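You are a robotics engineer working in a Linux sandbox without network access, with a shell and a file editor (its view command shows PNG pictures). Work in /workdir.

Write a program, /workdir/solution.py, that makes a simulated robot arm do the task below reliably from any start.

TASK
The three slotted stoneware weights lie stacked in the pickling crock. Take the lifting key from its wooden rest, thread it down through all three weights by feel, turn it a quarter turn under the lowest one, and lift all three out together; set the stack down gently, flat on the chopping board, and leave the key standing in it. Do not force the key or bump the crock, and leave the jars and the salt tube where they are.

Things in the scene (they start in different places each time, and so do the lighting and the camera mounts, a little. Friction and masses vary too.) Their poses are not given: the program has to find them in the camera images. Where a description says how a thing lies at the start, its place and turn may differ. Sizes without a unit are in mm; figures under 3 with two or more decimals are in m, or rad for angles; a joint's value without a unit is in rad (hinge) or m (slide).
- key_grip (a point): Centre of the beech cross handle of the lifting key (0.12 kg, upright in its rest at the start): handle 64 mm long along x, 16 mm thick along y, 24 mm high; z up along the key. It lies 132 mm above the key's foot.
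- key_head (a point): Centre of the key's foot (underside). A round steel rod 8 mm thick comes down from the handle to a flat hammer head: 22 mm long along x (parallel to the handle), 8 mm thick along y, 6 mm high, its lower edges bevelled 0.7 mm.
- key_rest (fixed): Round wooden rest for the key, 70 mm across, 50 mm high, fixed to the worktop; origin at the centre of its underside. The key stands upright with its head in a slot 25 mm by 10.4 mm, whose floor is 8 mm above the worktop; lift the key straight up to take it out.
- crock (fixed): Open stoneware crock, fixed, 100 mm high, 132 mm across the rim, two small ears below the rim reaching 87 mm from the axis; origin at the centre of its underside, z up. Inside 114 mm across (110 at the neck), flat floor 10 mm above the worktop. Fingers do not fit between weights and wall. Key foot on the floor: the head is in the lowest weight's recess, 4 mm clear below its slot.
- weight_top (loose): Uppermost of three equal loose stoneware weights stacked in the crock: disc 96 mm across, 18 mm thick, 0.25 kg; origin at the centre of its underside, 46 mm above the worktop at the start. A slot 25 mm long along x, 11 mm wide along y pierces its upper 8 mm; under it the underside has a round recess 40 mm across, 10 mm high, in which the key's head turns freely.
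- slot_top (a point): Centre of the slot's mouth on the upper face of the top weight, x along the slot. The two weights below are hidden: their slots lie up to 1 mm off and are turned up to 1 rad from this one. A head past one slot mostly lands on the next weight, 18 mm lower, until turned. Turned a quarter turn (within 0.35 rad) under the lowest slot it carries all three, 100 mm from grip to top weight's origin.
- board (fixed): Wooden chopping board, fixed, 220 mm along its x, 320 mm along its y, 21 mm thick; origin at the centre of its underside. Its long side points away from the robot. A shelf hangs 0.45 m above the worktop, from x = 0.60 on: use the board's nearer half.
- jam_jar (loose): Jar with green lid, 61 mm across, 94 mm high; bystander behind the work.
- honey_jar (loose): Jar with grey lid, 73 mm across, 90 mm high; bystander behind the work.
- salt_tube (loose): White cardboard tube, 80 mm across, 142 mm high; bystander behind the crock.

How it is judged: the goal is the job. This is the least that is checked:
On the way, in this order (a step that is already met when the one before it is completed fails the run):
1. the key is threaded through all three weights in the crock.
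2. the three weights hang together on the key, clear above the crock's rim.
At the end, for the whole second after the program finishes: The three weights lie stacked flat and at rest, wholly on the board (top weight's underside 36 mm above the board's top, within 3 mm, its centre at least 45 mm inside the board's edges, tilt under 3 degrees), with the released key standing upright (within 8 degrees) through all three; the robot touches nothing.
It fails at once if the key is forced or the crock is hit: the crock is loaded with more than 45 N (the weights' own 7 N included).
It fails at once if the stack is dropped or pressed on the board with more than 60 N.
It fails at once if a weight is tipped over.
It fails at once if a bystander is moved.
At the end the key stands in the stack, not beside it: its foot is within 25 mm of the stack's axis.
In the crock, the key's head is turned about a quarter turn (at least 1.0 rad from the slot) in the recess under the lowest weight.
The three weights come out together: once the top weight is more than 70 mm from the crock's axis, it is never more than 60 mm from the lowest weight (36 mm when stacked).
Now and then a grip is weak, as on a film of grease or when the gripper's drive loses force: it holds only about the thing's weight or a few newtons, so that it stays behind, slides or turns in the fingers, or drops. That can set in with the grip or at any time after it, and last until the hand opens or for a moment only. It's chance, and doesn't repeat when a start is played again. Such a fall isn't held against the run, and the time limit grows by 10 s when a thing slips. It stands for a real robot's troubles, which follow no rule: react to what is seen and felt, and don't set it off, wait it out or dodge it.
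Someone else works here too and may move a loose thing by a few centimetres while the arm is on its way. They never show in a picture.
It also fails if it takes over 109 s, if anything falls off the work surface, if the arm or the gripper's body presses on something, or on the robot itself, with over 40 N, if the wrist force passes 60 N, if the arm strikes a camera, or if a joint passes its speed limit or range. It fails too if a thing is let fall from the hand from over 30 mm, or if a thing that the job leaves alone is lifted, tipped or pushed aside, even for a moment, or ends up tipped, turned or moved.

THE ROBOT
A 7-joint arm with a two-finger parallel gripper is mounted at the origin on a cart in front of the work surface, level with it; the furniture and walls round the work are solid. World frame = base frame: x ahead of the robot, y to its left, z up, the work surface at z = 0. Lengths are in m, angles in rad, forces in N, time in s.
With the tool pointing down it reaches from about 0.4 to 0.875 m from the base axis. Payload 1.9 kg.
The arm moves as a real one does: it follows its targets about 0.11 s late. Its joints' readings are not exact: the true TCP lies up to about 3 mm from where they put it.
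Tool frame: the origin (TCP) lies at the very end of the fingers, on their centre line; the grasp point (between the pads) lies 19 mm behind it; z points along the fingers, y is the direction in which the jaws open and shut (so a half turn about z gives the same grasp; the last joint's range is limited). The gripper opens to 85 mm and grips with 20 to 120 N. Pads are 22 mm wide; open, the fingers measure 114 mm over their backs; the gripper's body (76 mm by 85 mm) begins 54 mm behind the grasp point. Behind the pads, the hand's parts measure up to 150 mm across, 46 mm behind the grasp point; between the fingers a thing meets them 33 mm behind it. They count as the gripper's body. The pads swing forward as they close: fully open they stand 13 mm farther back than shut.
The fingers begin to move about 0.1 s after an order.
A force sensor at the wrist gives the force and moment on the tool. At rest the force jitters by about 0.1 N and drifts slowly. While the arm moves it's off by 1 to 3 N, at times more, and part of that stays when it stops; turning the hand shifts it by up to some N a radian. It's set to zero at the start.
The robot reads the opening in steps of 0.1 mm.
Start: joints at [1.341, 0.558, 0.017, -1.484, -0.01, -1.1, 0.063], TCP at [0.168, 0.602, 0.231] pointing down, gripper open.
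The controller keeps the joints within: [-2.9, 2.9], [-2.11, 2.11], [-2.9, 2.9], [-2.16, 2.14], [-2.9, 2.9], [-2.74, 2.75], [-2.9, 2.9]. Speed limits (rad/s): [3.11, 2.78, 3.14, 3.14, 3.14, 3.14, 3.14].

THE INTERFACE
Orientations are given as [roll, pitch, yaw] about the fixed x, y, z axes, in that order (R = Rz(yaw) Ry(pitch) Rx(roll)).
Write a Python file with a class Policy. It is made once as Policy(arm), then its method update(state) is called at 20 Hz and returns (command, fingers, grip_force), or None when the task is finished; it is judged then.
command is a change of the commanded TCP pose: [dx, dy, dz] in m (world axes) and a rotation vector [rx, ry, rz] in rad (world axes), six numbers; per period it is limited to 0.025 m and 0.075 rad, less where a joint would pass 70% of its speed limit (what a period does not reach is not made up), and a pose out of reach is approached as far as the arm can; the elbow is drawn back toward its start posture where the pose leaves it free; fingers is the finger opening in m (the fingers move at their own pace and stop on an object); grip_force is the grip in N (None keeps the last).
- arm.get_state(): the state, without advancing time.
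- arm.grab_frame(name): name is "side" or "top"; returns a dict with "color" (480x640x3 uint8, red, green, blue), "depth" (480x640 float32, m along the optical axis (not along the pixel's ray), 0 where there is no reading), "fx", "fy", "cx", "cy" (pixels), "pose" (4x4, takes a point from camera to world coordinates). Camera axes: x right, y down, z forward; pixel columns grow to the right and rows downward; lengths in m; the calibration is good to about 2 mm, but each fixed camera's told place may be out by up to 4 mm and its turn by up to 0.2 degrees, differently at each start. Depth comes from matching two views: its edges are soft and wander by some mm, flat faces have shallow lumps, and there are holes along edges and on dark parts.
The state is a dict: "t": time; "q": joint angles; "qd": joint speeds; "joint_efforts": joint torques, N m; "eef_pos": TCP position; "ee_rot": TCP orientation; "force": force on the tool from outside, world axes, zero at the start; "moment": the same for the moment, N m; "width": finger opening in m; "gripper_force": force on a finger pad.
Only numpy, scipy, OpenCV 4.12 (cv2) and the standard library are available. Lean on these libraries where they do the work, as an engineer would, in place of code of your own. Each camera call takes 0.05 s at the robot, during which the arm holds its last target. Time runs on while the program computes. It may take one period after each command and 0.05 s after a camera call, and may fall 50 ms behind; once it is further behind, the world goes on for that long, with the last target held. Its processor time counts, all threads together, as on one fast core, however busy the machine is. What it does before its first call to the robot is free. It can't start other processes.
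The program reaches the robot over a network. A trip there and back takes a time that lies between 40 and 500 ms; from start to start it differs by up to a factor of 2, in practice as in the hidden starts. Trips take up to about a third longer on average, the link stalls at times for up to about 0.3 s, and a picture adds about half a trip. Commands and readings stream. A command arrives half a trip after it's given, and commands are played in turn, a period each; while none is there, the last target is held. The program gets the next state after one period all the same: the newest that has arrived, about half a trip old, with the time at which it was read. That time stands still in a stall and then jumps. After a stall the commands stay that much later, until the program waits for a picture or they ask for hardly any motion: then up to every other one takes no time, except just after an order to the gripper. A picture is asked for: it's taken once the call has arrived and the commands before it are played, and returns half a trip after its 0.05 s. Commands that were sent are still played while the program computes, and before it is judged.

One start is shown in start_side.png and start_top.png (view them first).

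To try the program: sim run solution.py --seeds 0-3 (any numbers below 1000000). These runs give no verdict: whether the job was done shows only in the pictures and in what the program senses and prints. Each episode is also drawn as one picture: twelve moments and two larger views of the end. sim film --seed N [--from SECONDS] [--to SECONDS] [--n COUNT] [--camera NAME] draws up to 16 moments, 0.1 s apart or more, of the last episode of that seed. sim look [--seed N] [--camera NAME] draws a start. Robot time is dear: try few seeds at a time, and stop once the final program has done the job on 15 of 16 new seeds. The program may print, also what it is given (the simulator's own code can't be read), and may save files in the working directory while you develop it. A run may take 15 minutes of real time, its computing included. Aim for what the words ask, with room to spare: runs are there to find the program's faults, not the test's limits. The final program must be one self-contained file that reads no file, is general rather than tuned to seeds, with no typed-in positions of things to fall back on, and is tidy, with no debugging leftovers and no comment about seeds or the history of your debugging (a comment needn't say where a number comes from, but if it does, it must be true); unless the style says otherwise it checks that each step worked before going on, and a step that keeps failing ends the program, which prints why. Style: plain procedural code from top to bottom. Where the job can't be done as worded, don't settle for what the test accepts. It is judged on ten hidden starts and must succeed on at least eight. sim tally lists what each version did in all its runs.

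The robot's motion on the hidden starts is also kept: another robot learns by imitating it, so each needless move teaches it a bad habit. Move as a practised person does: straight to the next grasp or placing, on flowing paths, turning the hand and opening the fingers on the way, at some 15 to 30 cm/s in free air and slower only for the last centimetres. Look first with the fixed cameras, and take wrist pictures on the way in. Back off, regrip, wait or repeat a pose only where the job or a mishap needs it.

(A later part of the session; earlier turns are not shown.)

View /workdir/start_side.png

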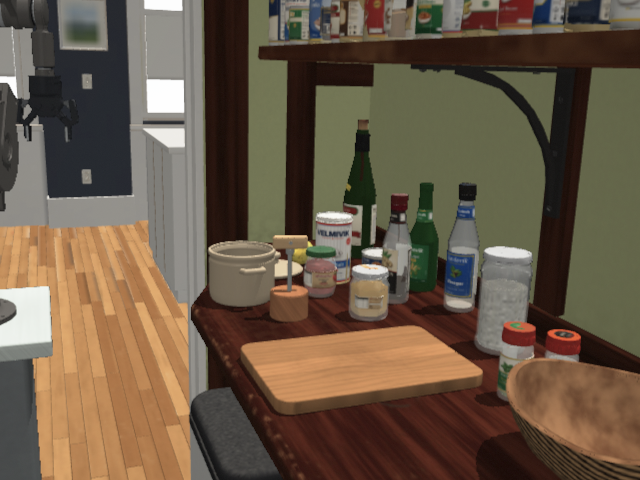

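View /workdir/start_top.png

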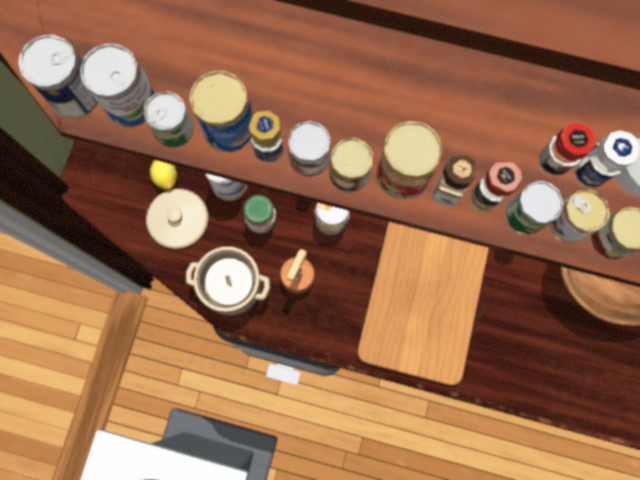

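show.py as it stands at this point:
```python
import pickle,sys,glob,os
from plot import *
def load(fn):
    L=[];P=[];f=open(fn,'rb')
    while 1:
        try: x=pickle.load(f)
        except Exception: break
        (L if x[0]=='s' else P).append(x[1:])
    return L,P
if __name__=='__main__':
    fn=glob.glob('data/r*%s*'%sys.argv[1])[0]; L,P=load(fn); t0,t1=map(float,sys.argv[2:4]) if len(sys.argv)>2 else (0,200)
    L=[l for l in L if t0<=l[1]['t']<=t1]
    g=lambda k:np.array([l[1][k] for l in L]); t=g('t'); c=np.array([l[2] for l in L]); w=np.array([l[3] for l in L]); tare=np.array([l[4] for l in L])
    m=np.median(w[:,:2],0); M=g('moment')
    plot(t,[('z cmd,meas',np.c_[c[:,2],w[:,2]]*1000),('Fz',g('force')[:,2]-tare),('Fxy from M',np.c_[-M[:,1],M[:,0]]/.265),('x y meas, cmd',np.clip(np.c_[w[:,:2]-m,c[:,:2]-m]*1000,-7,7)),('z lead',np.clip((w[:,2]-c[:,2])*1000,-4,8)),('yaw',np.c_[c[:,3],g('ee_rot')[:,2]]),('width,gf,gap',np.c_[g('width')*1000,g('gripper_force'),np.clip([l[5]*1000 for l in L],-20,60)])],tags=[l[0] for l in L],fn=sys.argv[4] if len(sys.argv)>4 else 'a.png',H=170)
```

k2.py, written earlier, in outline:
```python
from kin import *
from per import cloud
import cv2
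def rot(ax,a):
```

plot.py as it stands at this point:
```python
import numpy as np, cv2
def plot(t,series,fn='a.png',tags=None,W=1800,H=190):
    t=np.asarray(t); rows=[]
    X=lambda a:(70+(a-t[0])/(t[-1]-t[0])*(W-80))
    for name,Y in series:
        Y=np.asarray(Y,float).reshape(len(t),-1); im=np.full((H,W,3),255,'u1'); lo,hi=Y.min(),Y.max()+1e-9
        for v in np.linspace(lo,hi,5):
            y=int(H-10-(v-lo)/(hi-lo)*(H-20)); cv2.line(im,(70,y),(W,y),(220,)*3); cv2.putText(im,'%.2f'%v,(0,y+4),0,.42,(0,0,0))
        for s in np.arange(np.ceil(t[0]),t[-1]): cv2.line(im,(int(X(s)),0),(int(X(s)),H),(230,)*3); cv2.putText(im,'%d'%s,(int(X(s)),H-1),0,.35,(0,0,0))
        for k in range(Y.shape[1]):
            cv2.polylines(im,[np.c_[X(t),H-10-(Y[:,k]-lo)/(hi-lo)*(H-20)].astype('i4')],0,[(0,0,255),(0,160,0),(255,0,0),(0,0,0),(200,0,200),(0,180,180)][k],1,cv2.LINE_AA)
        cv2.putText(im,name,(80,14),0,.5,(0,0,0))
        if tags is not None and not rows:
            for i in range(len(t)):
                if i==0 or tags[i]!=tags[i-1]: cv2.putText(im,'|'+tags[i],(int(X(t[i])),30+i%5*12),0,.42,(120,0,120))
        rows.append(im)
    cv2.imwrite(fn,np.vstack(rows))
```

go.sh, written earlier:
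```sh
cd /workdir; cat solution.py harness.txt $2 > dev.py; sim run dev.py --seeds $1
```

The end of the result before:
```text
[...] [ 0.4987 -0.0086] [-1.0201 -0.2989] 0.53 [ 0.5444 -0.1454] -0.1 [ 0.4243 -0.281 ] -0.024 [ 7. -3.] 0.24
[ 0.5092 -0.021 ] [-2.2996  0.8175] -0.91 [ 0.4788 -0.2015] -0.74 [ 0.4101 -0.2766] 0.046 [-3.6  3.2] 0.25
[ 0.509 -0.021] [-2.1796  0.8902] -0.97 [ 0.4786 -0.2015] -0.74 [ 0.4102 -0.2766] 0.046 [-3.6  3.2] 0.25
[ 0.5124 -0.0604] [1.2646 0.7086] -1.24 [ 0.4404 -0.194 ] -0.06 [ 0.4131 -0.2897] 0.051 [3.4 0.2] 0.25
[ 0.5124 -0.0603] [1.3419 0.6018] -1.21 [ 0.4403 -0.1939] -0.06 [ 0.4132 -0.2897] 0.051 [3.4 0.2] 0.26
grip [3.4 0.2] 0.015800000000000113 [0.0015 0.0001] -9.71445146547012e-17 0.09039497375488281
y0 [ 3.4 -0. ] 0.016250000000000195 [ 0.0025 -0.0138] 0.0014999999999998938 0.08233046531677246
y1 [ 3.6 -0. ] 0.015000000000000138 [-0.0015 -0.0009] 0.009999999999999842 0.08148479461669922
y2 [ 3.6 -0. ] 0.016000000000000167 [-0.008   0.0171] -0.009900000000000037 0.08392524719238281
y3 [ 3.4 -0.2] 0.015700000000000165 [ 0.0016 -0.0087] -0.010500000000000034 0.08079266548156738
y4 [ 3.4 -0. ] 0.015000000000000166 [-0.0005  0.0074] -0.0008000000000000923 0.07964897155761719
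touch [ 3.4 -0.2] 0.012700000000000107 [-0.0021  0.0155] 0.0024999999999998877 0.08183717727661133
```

```bash
cd /workdir; time bash go.sh 1,4 || bash go.sh 1
```

```text
seed 1: ran (50.62 s, 0.17 s of it while the program computed)
  peaks (forces smoothed over 0.04 s; joint_speed as a share of its limit): {'wrist_N': 46.95, 'joint_speed': 0.37}
  printed:
    /workdir/data/r21302636.pkl
    namespace(side_camera=array([ 0.17596297, -1.37174626]), crock=array([ 0.49881671, -0.00890194]), weight=array([ 0.49775793, -0.00890738])) 0.4992036732051055 (array([ 0.54434873, -0.14537361]), np.float64(-0.10108700789961667)) [ 0.42436906 -0.28106622] -0.024904517253101898
    side [ 6.6 -3.   1.5  7.   1.5 -3.2] -0.0
    error [ 4.38756066 -3.61120539]
    through 0 13.7 passes 0 [0.1 0.4] 0.5 0.0
    through 1 18.7 passes 0 [-1.2 -0. ] 1.08 -0.6
    through 2 37.4 passes 1 [-0.3  0. ] 0.36 -0.6
    True
    True
seed 4: ran (49.82 s, 0.12 s of it while the program computed)
  peaks (forces smoothed over 0.04 s; joint_speed as a share of its limit): {'wrist_N': 46.66, 'joint_speed': 0.35}
  printed:
    /workdir/data/r21302595.pkl
    namespace(side_camera=array([ 0.16507251, -1.36978726]), crock=array([ 0.51242245, -0.0603781 ]), weight=array([ 0.51368701, -0.05966949])) -1.2407963267948963 (array([ 0.44035606, -0.19396746]), np.float64(-0.057157153042351805)) [ 0.41309856 -0.28973665] 0.05094847558515872
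    side [ 3.4 -0.2 -0.3  1.5 -3.  -2.1] -0.007
    error [ 5.98519042 -2.39582265]
    through 0 15.1 passes 0 [0.2 0.1] -1.24 0.0
    through 1 22.9 passes 0 [ 0.1 -1.4] -0.23 -0.1
    through 2 36.5 passes 1 [-0.5 -2.2] -1.0 -0.1
    True
    True
seed 1 drawn, picture: /workdir/pics/film_11_1.png
seed 4 drawn, picture: /workdir/pics/film_11_4.png
2 run

real	1m31.380s
user	0m0.039s
sys	0m0.026s
```

```bash
cd /workdir; python3 show.py 21302636; python3 show.py 21302595 0 100 b.png
```

View /workdir/a.png

View /workdir/b.png

View /workdir/pics/film_11_1.png

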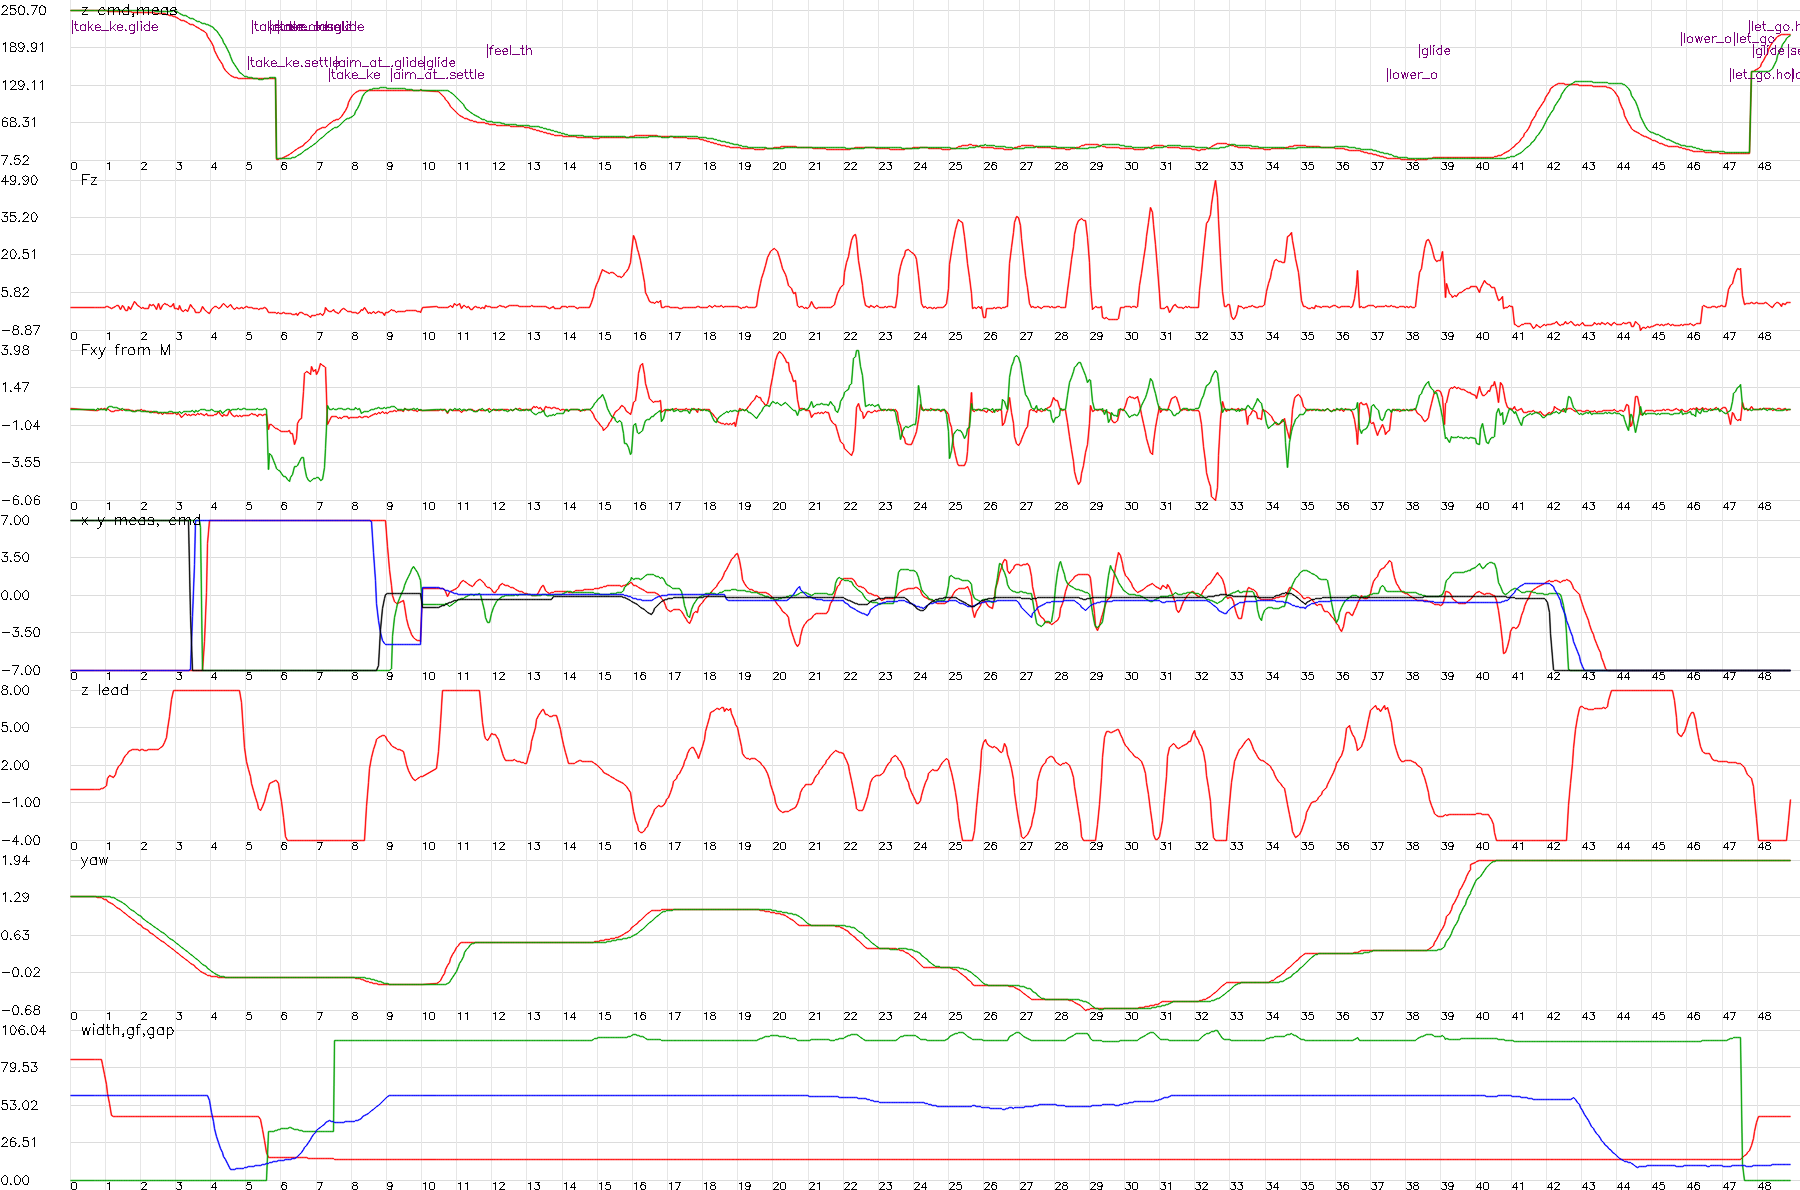

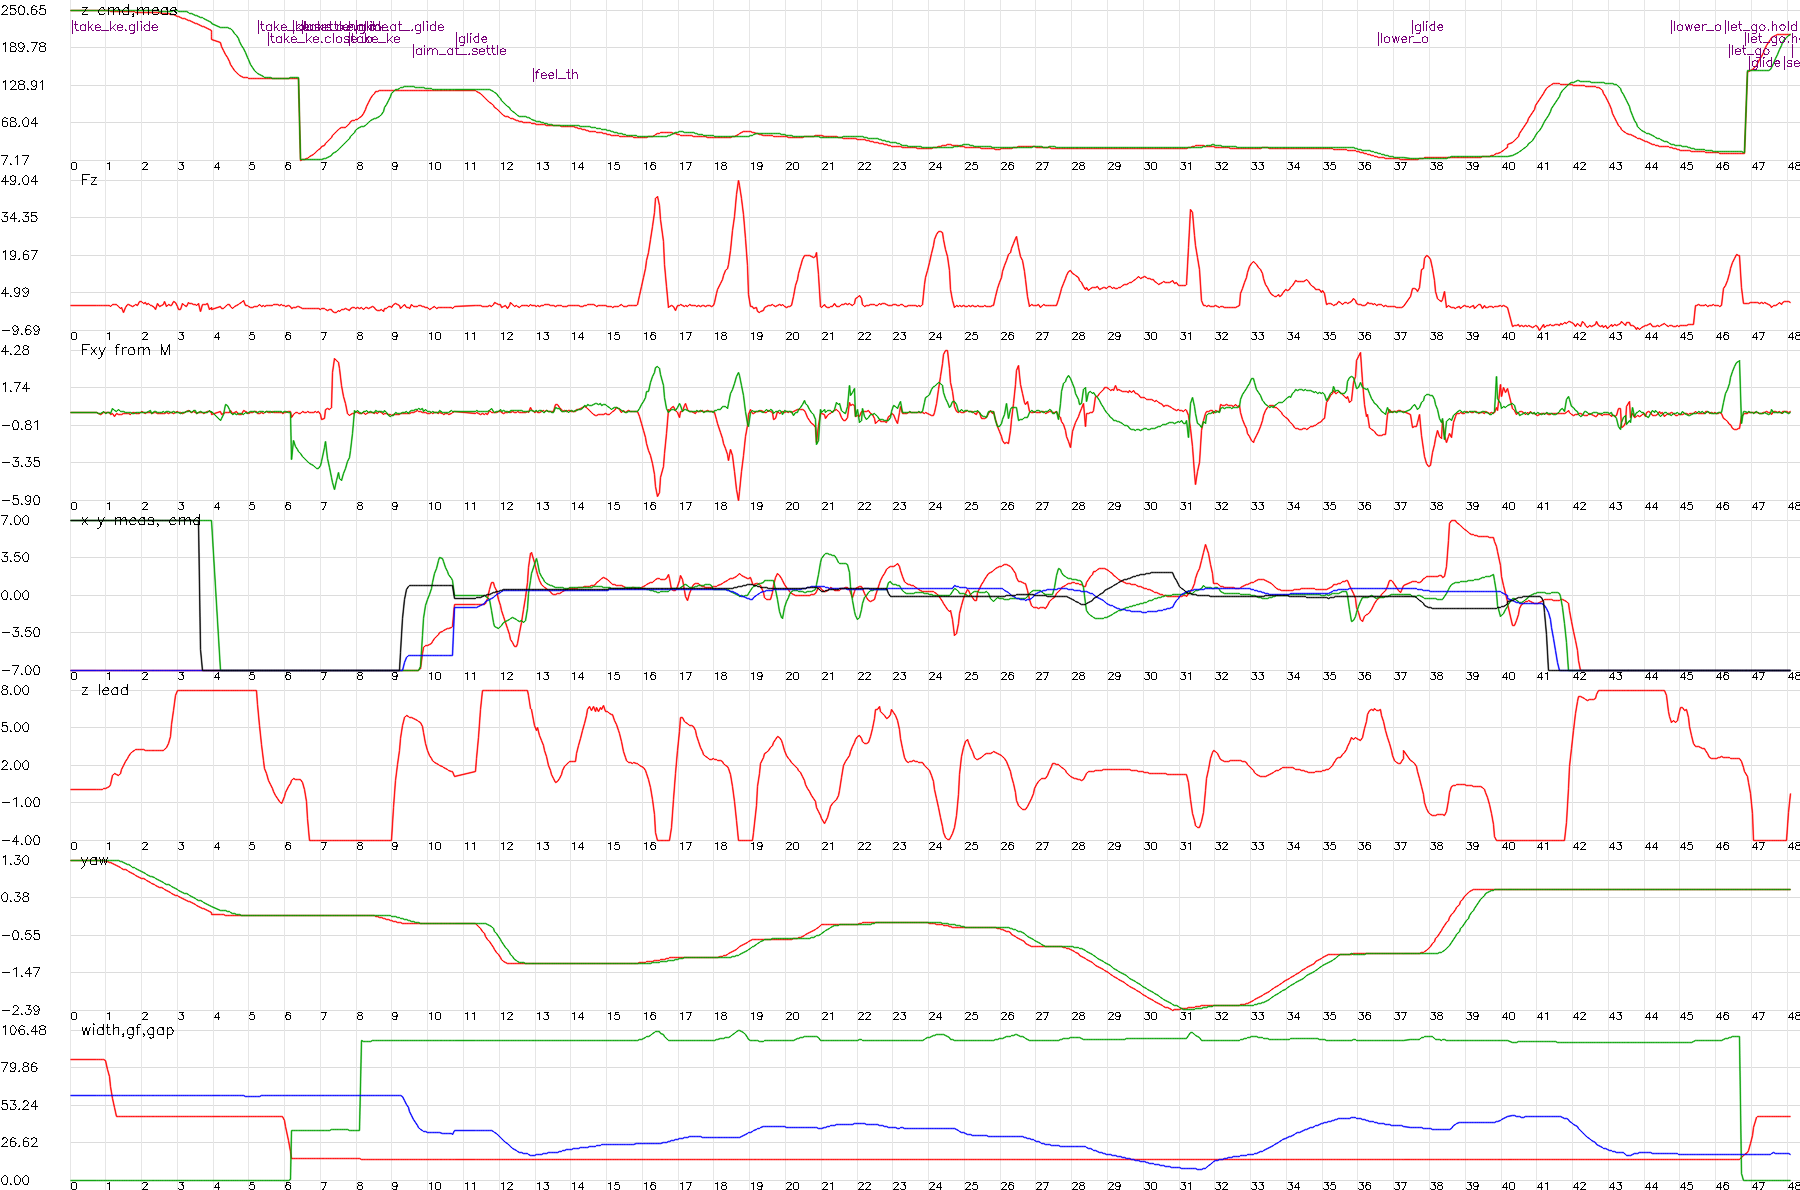

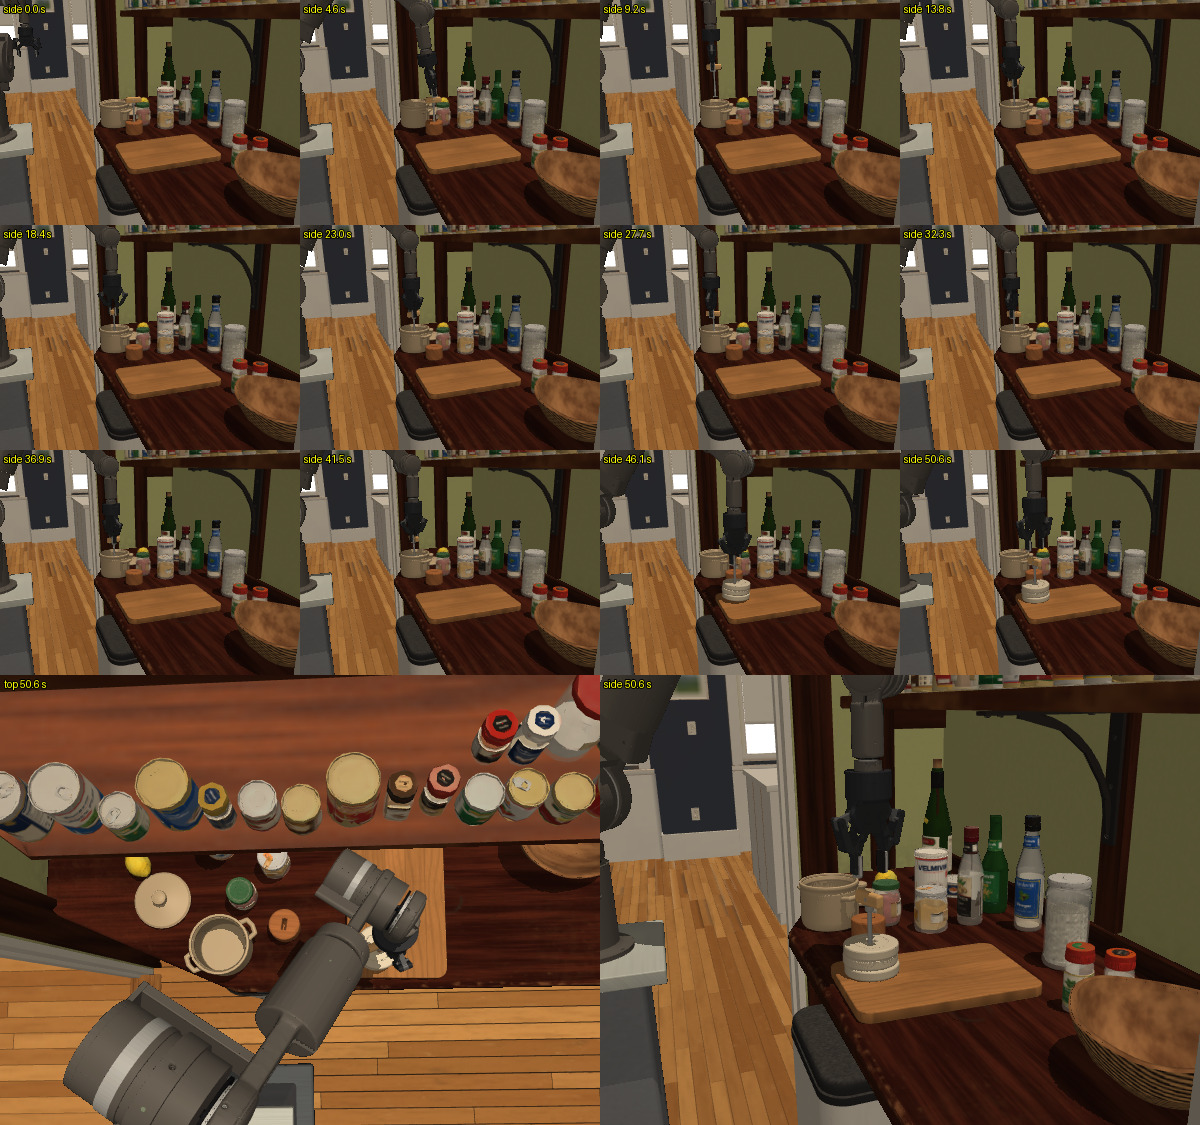

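```bash
cd /workdir; cat > k6.py <<'E'
from k2 import *
from plot import plot
log,_=pickle.load(open('data/e803785.pkl','rb'))
g=lambda k:np.array([l[1][k] for l in log]); q=g('q'); p=g('eef_pos'); t=g('t'); E=g('joint_efforts'); qd=g('qd')
D=np.array([l[3] for l in log])
qs=np.array([1.341,0.558,0.017,-1.484,-0.01,-1.1,0.063])
def ik(W,q0=qs):
    x=q[0].copy(); Q=[]; P=fk(x)[0][-1]+[.00025,.0003,.001]; R=fk(x)[1][-1]
    for d in D:
        P=P+d[:3]; R=Rot.from_rotvec(d[3:]).as_matrix()@R
        for it in range(2):
            ps,Rs,J=fk(x); Jp=np.linalg.pinv(J); Re=R@Rs[-1].T; e=np.r_[P-ps[-1],.5*(Re[2,1]-Re[1,2]),.5*(Re[0,2]-Re[2,0]),.5*(Re[1,0]-Re[0,1])]
            x=x+Jp@e+(it==0)*(np.eye(7)-Jp@J)@(W*(q0-x))
        Q.append(x)
    return np.array(Q)
T=np.arange(len(q))*.05
def at(Q,dl): return np.array([np.interp(t,T+dl,Q[:,j]) for j in range(7)]).T
if __name__=='__main__':
    m=(t<18.7)|(t>26)
    def res(x): return (at(ik(x[:7]),x[7])-q)[m][:,[0,2,4]].ravel()
    r=least_squares(res,[0,.027,.027,.027,.027,.027,0,.25],x_scale=[.01]*7+[.1],max_nfev=8); print(r.x,np.std(r.fun))
    Q=ik(r.x[:7]); np.save('Q.npy',Q); e=at(Q,r.x[7])-q
    i=t>4
    plot(t[i],[('e%d mrad'%(j+1),np.clip(np.c_[e[i,j]*1000,(E[i,j]-E[i,j].mean())/E[i,j].std()*3],-12,12)) for j in range(7)])
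E
time python3 k6.py
```

View /workdir/a.png

```text
[-0.0012  0.2798  0.0571 -0.084   0.0205  0.4552 -0.0002  0.2782] 0.0026108259362259494

real	1m11.045s
user	1m11.947s
sys	0m0.142s
```

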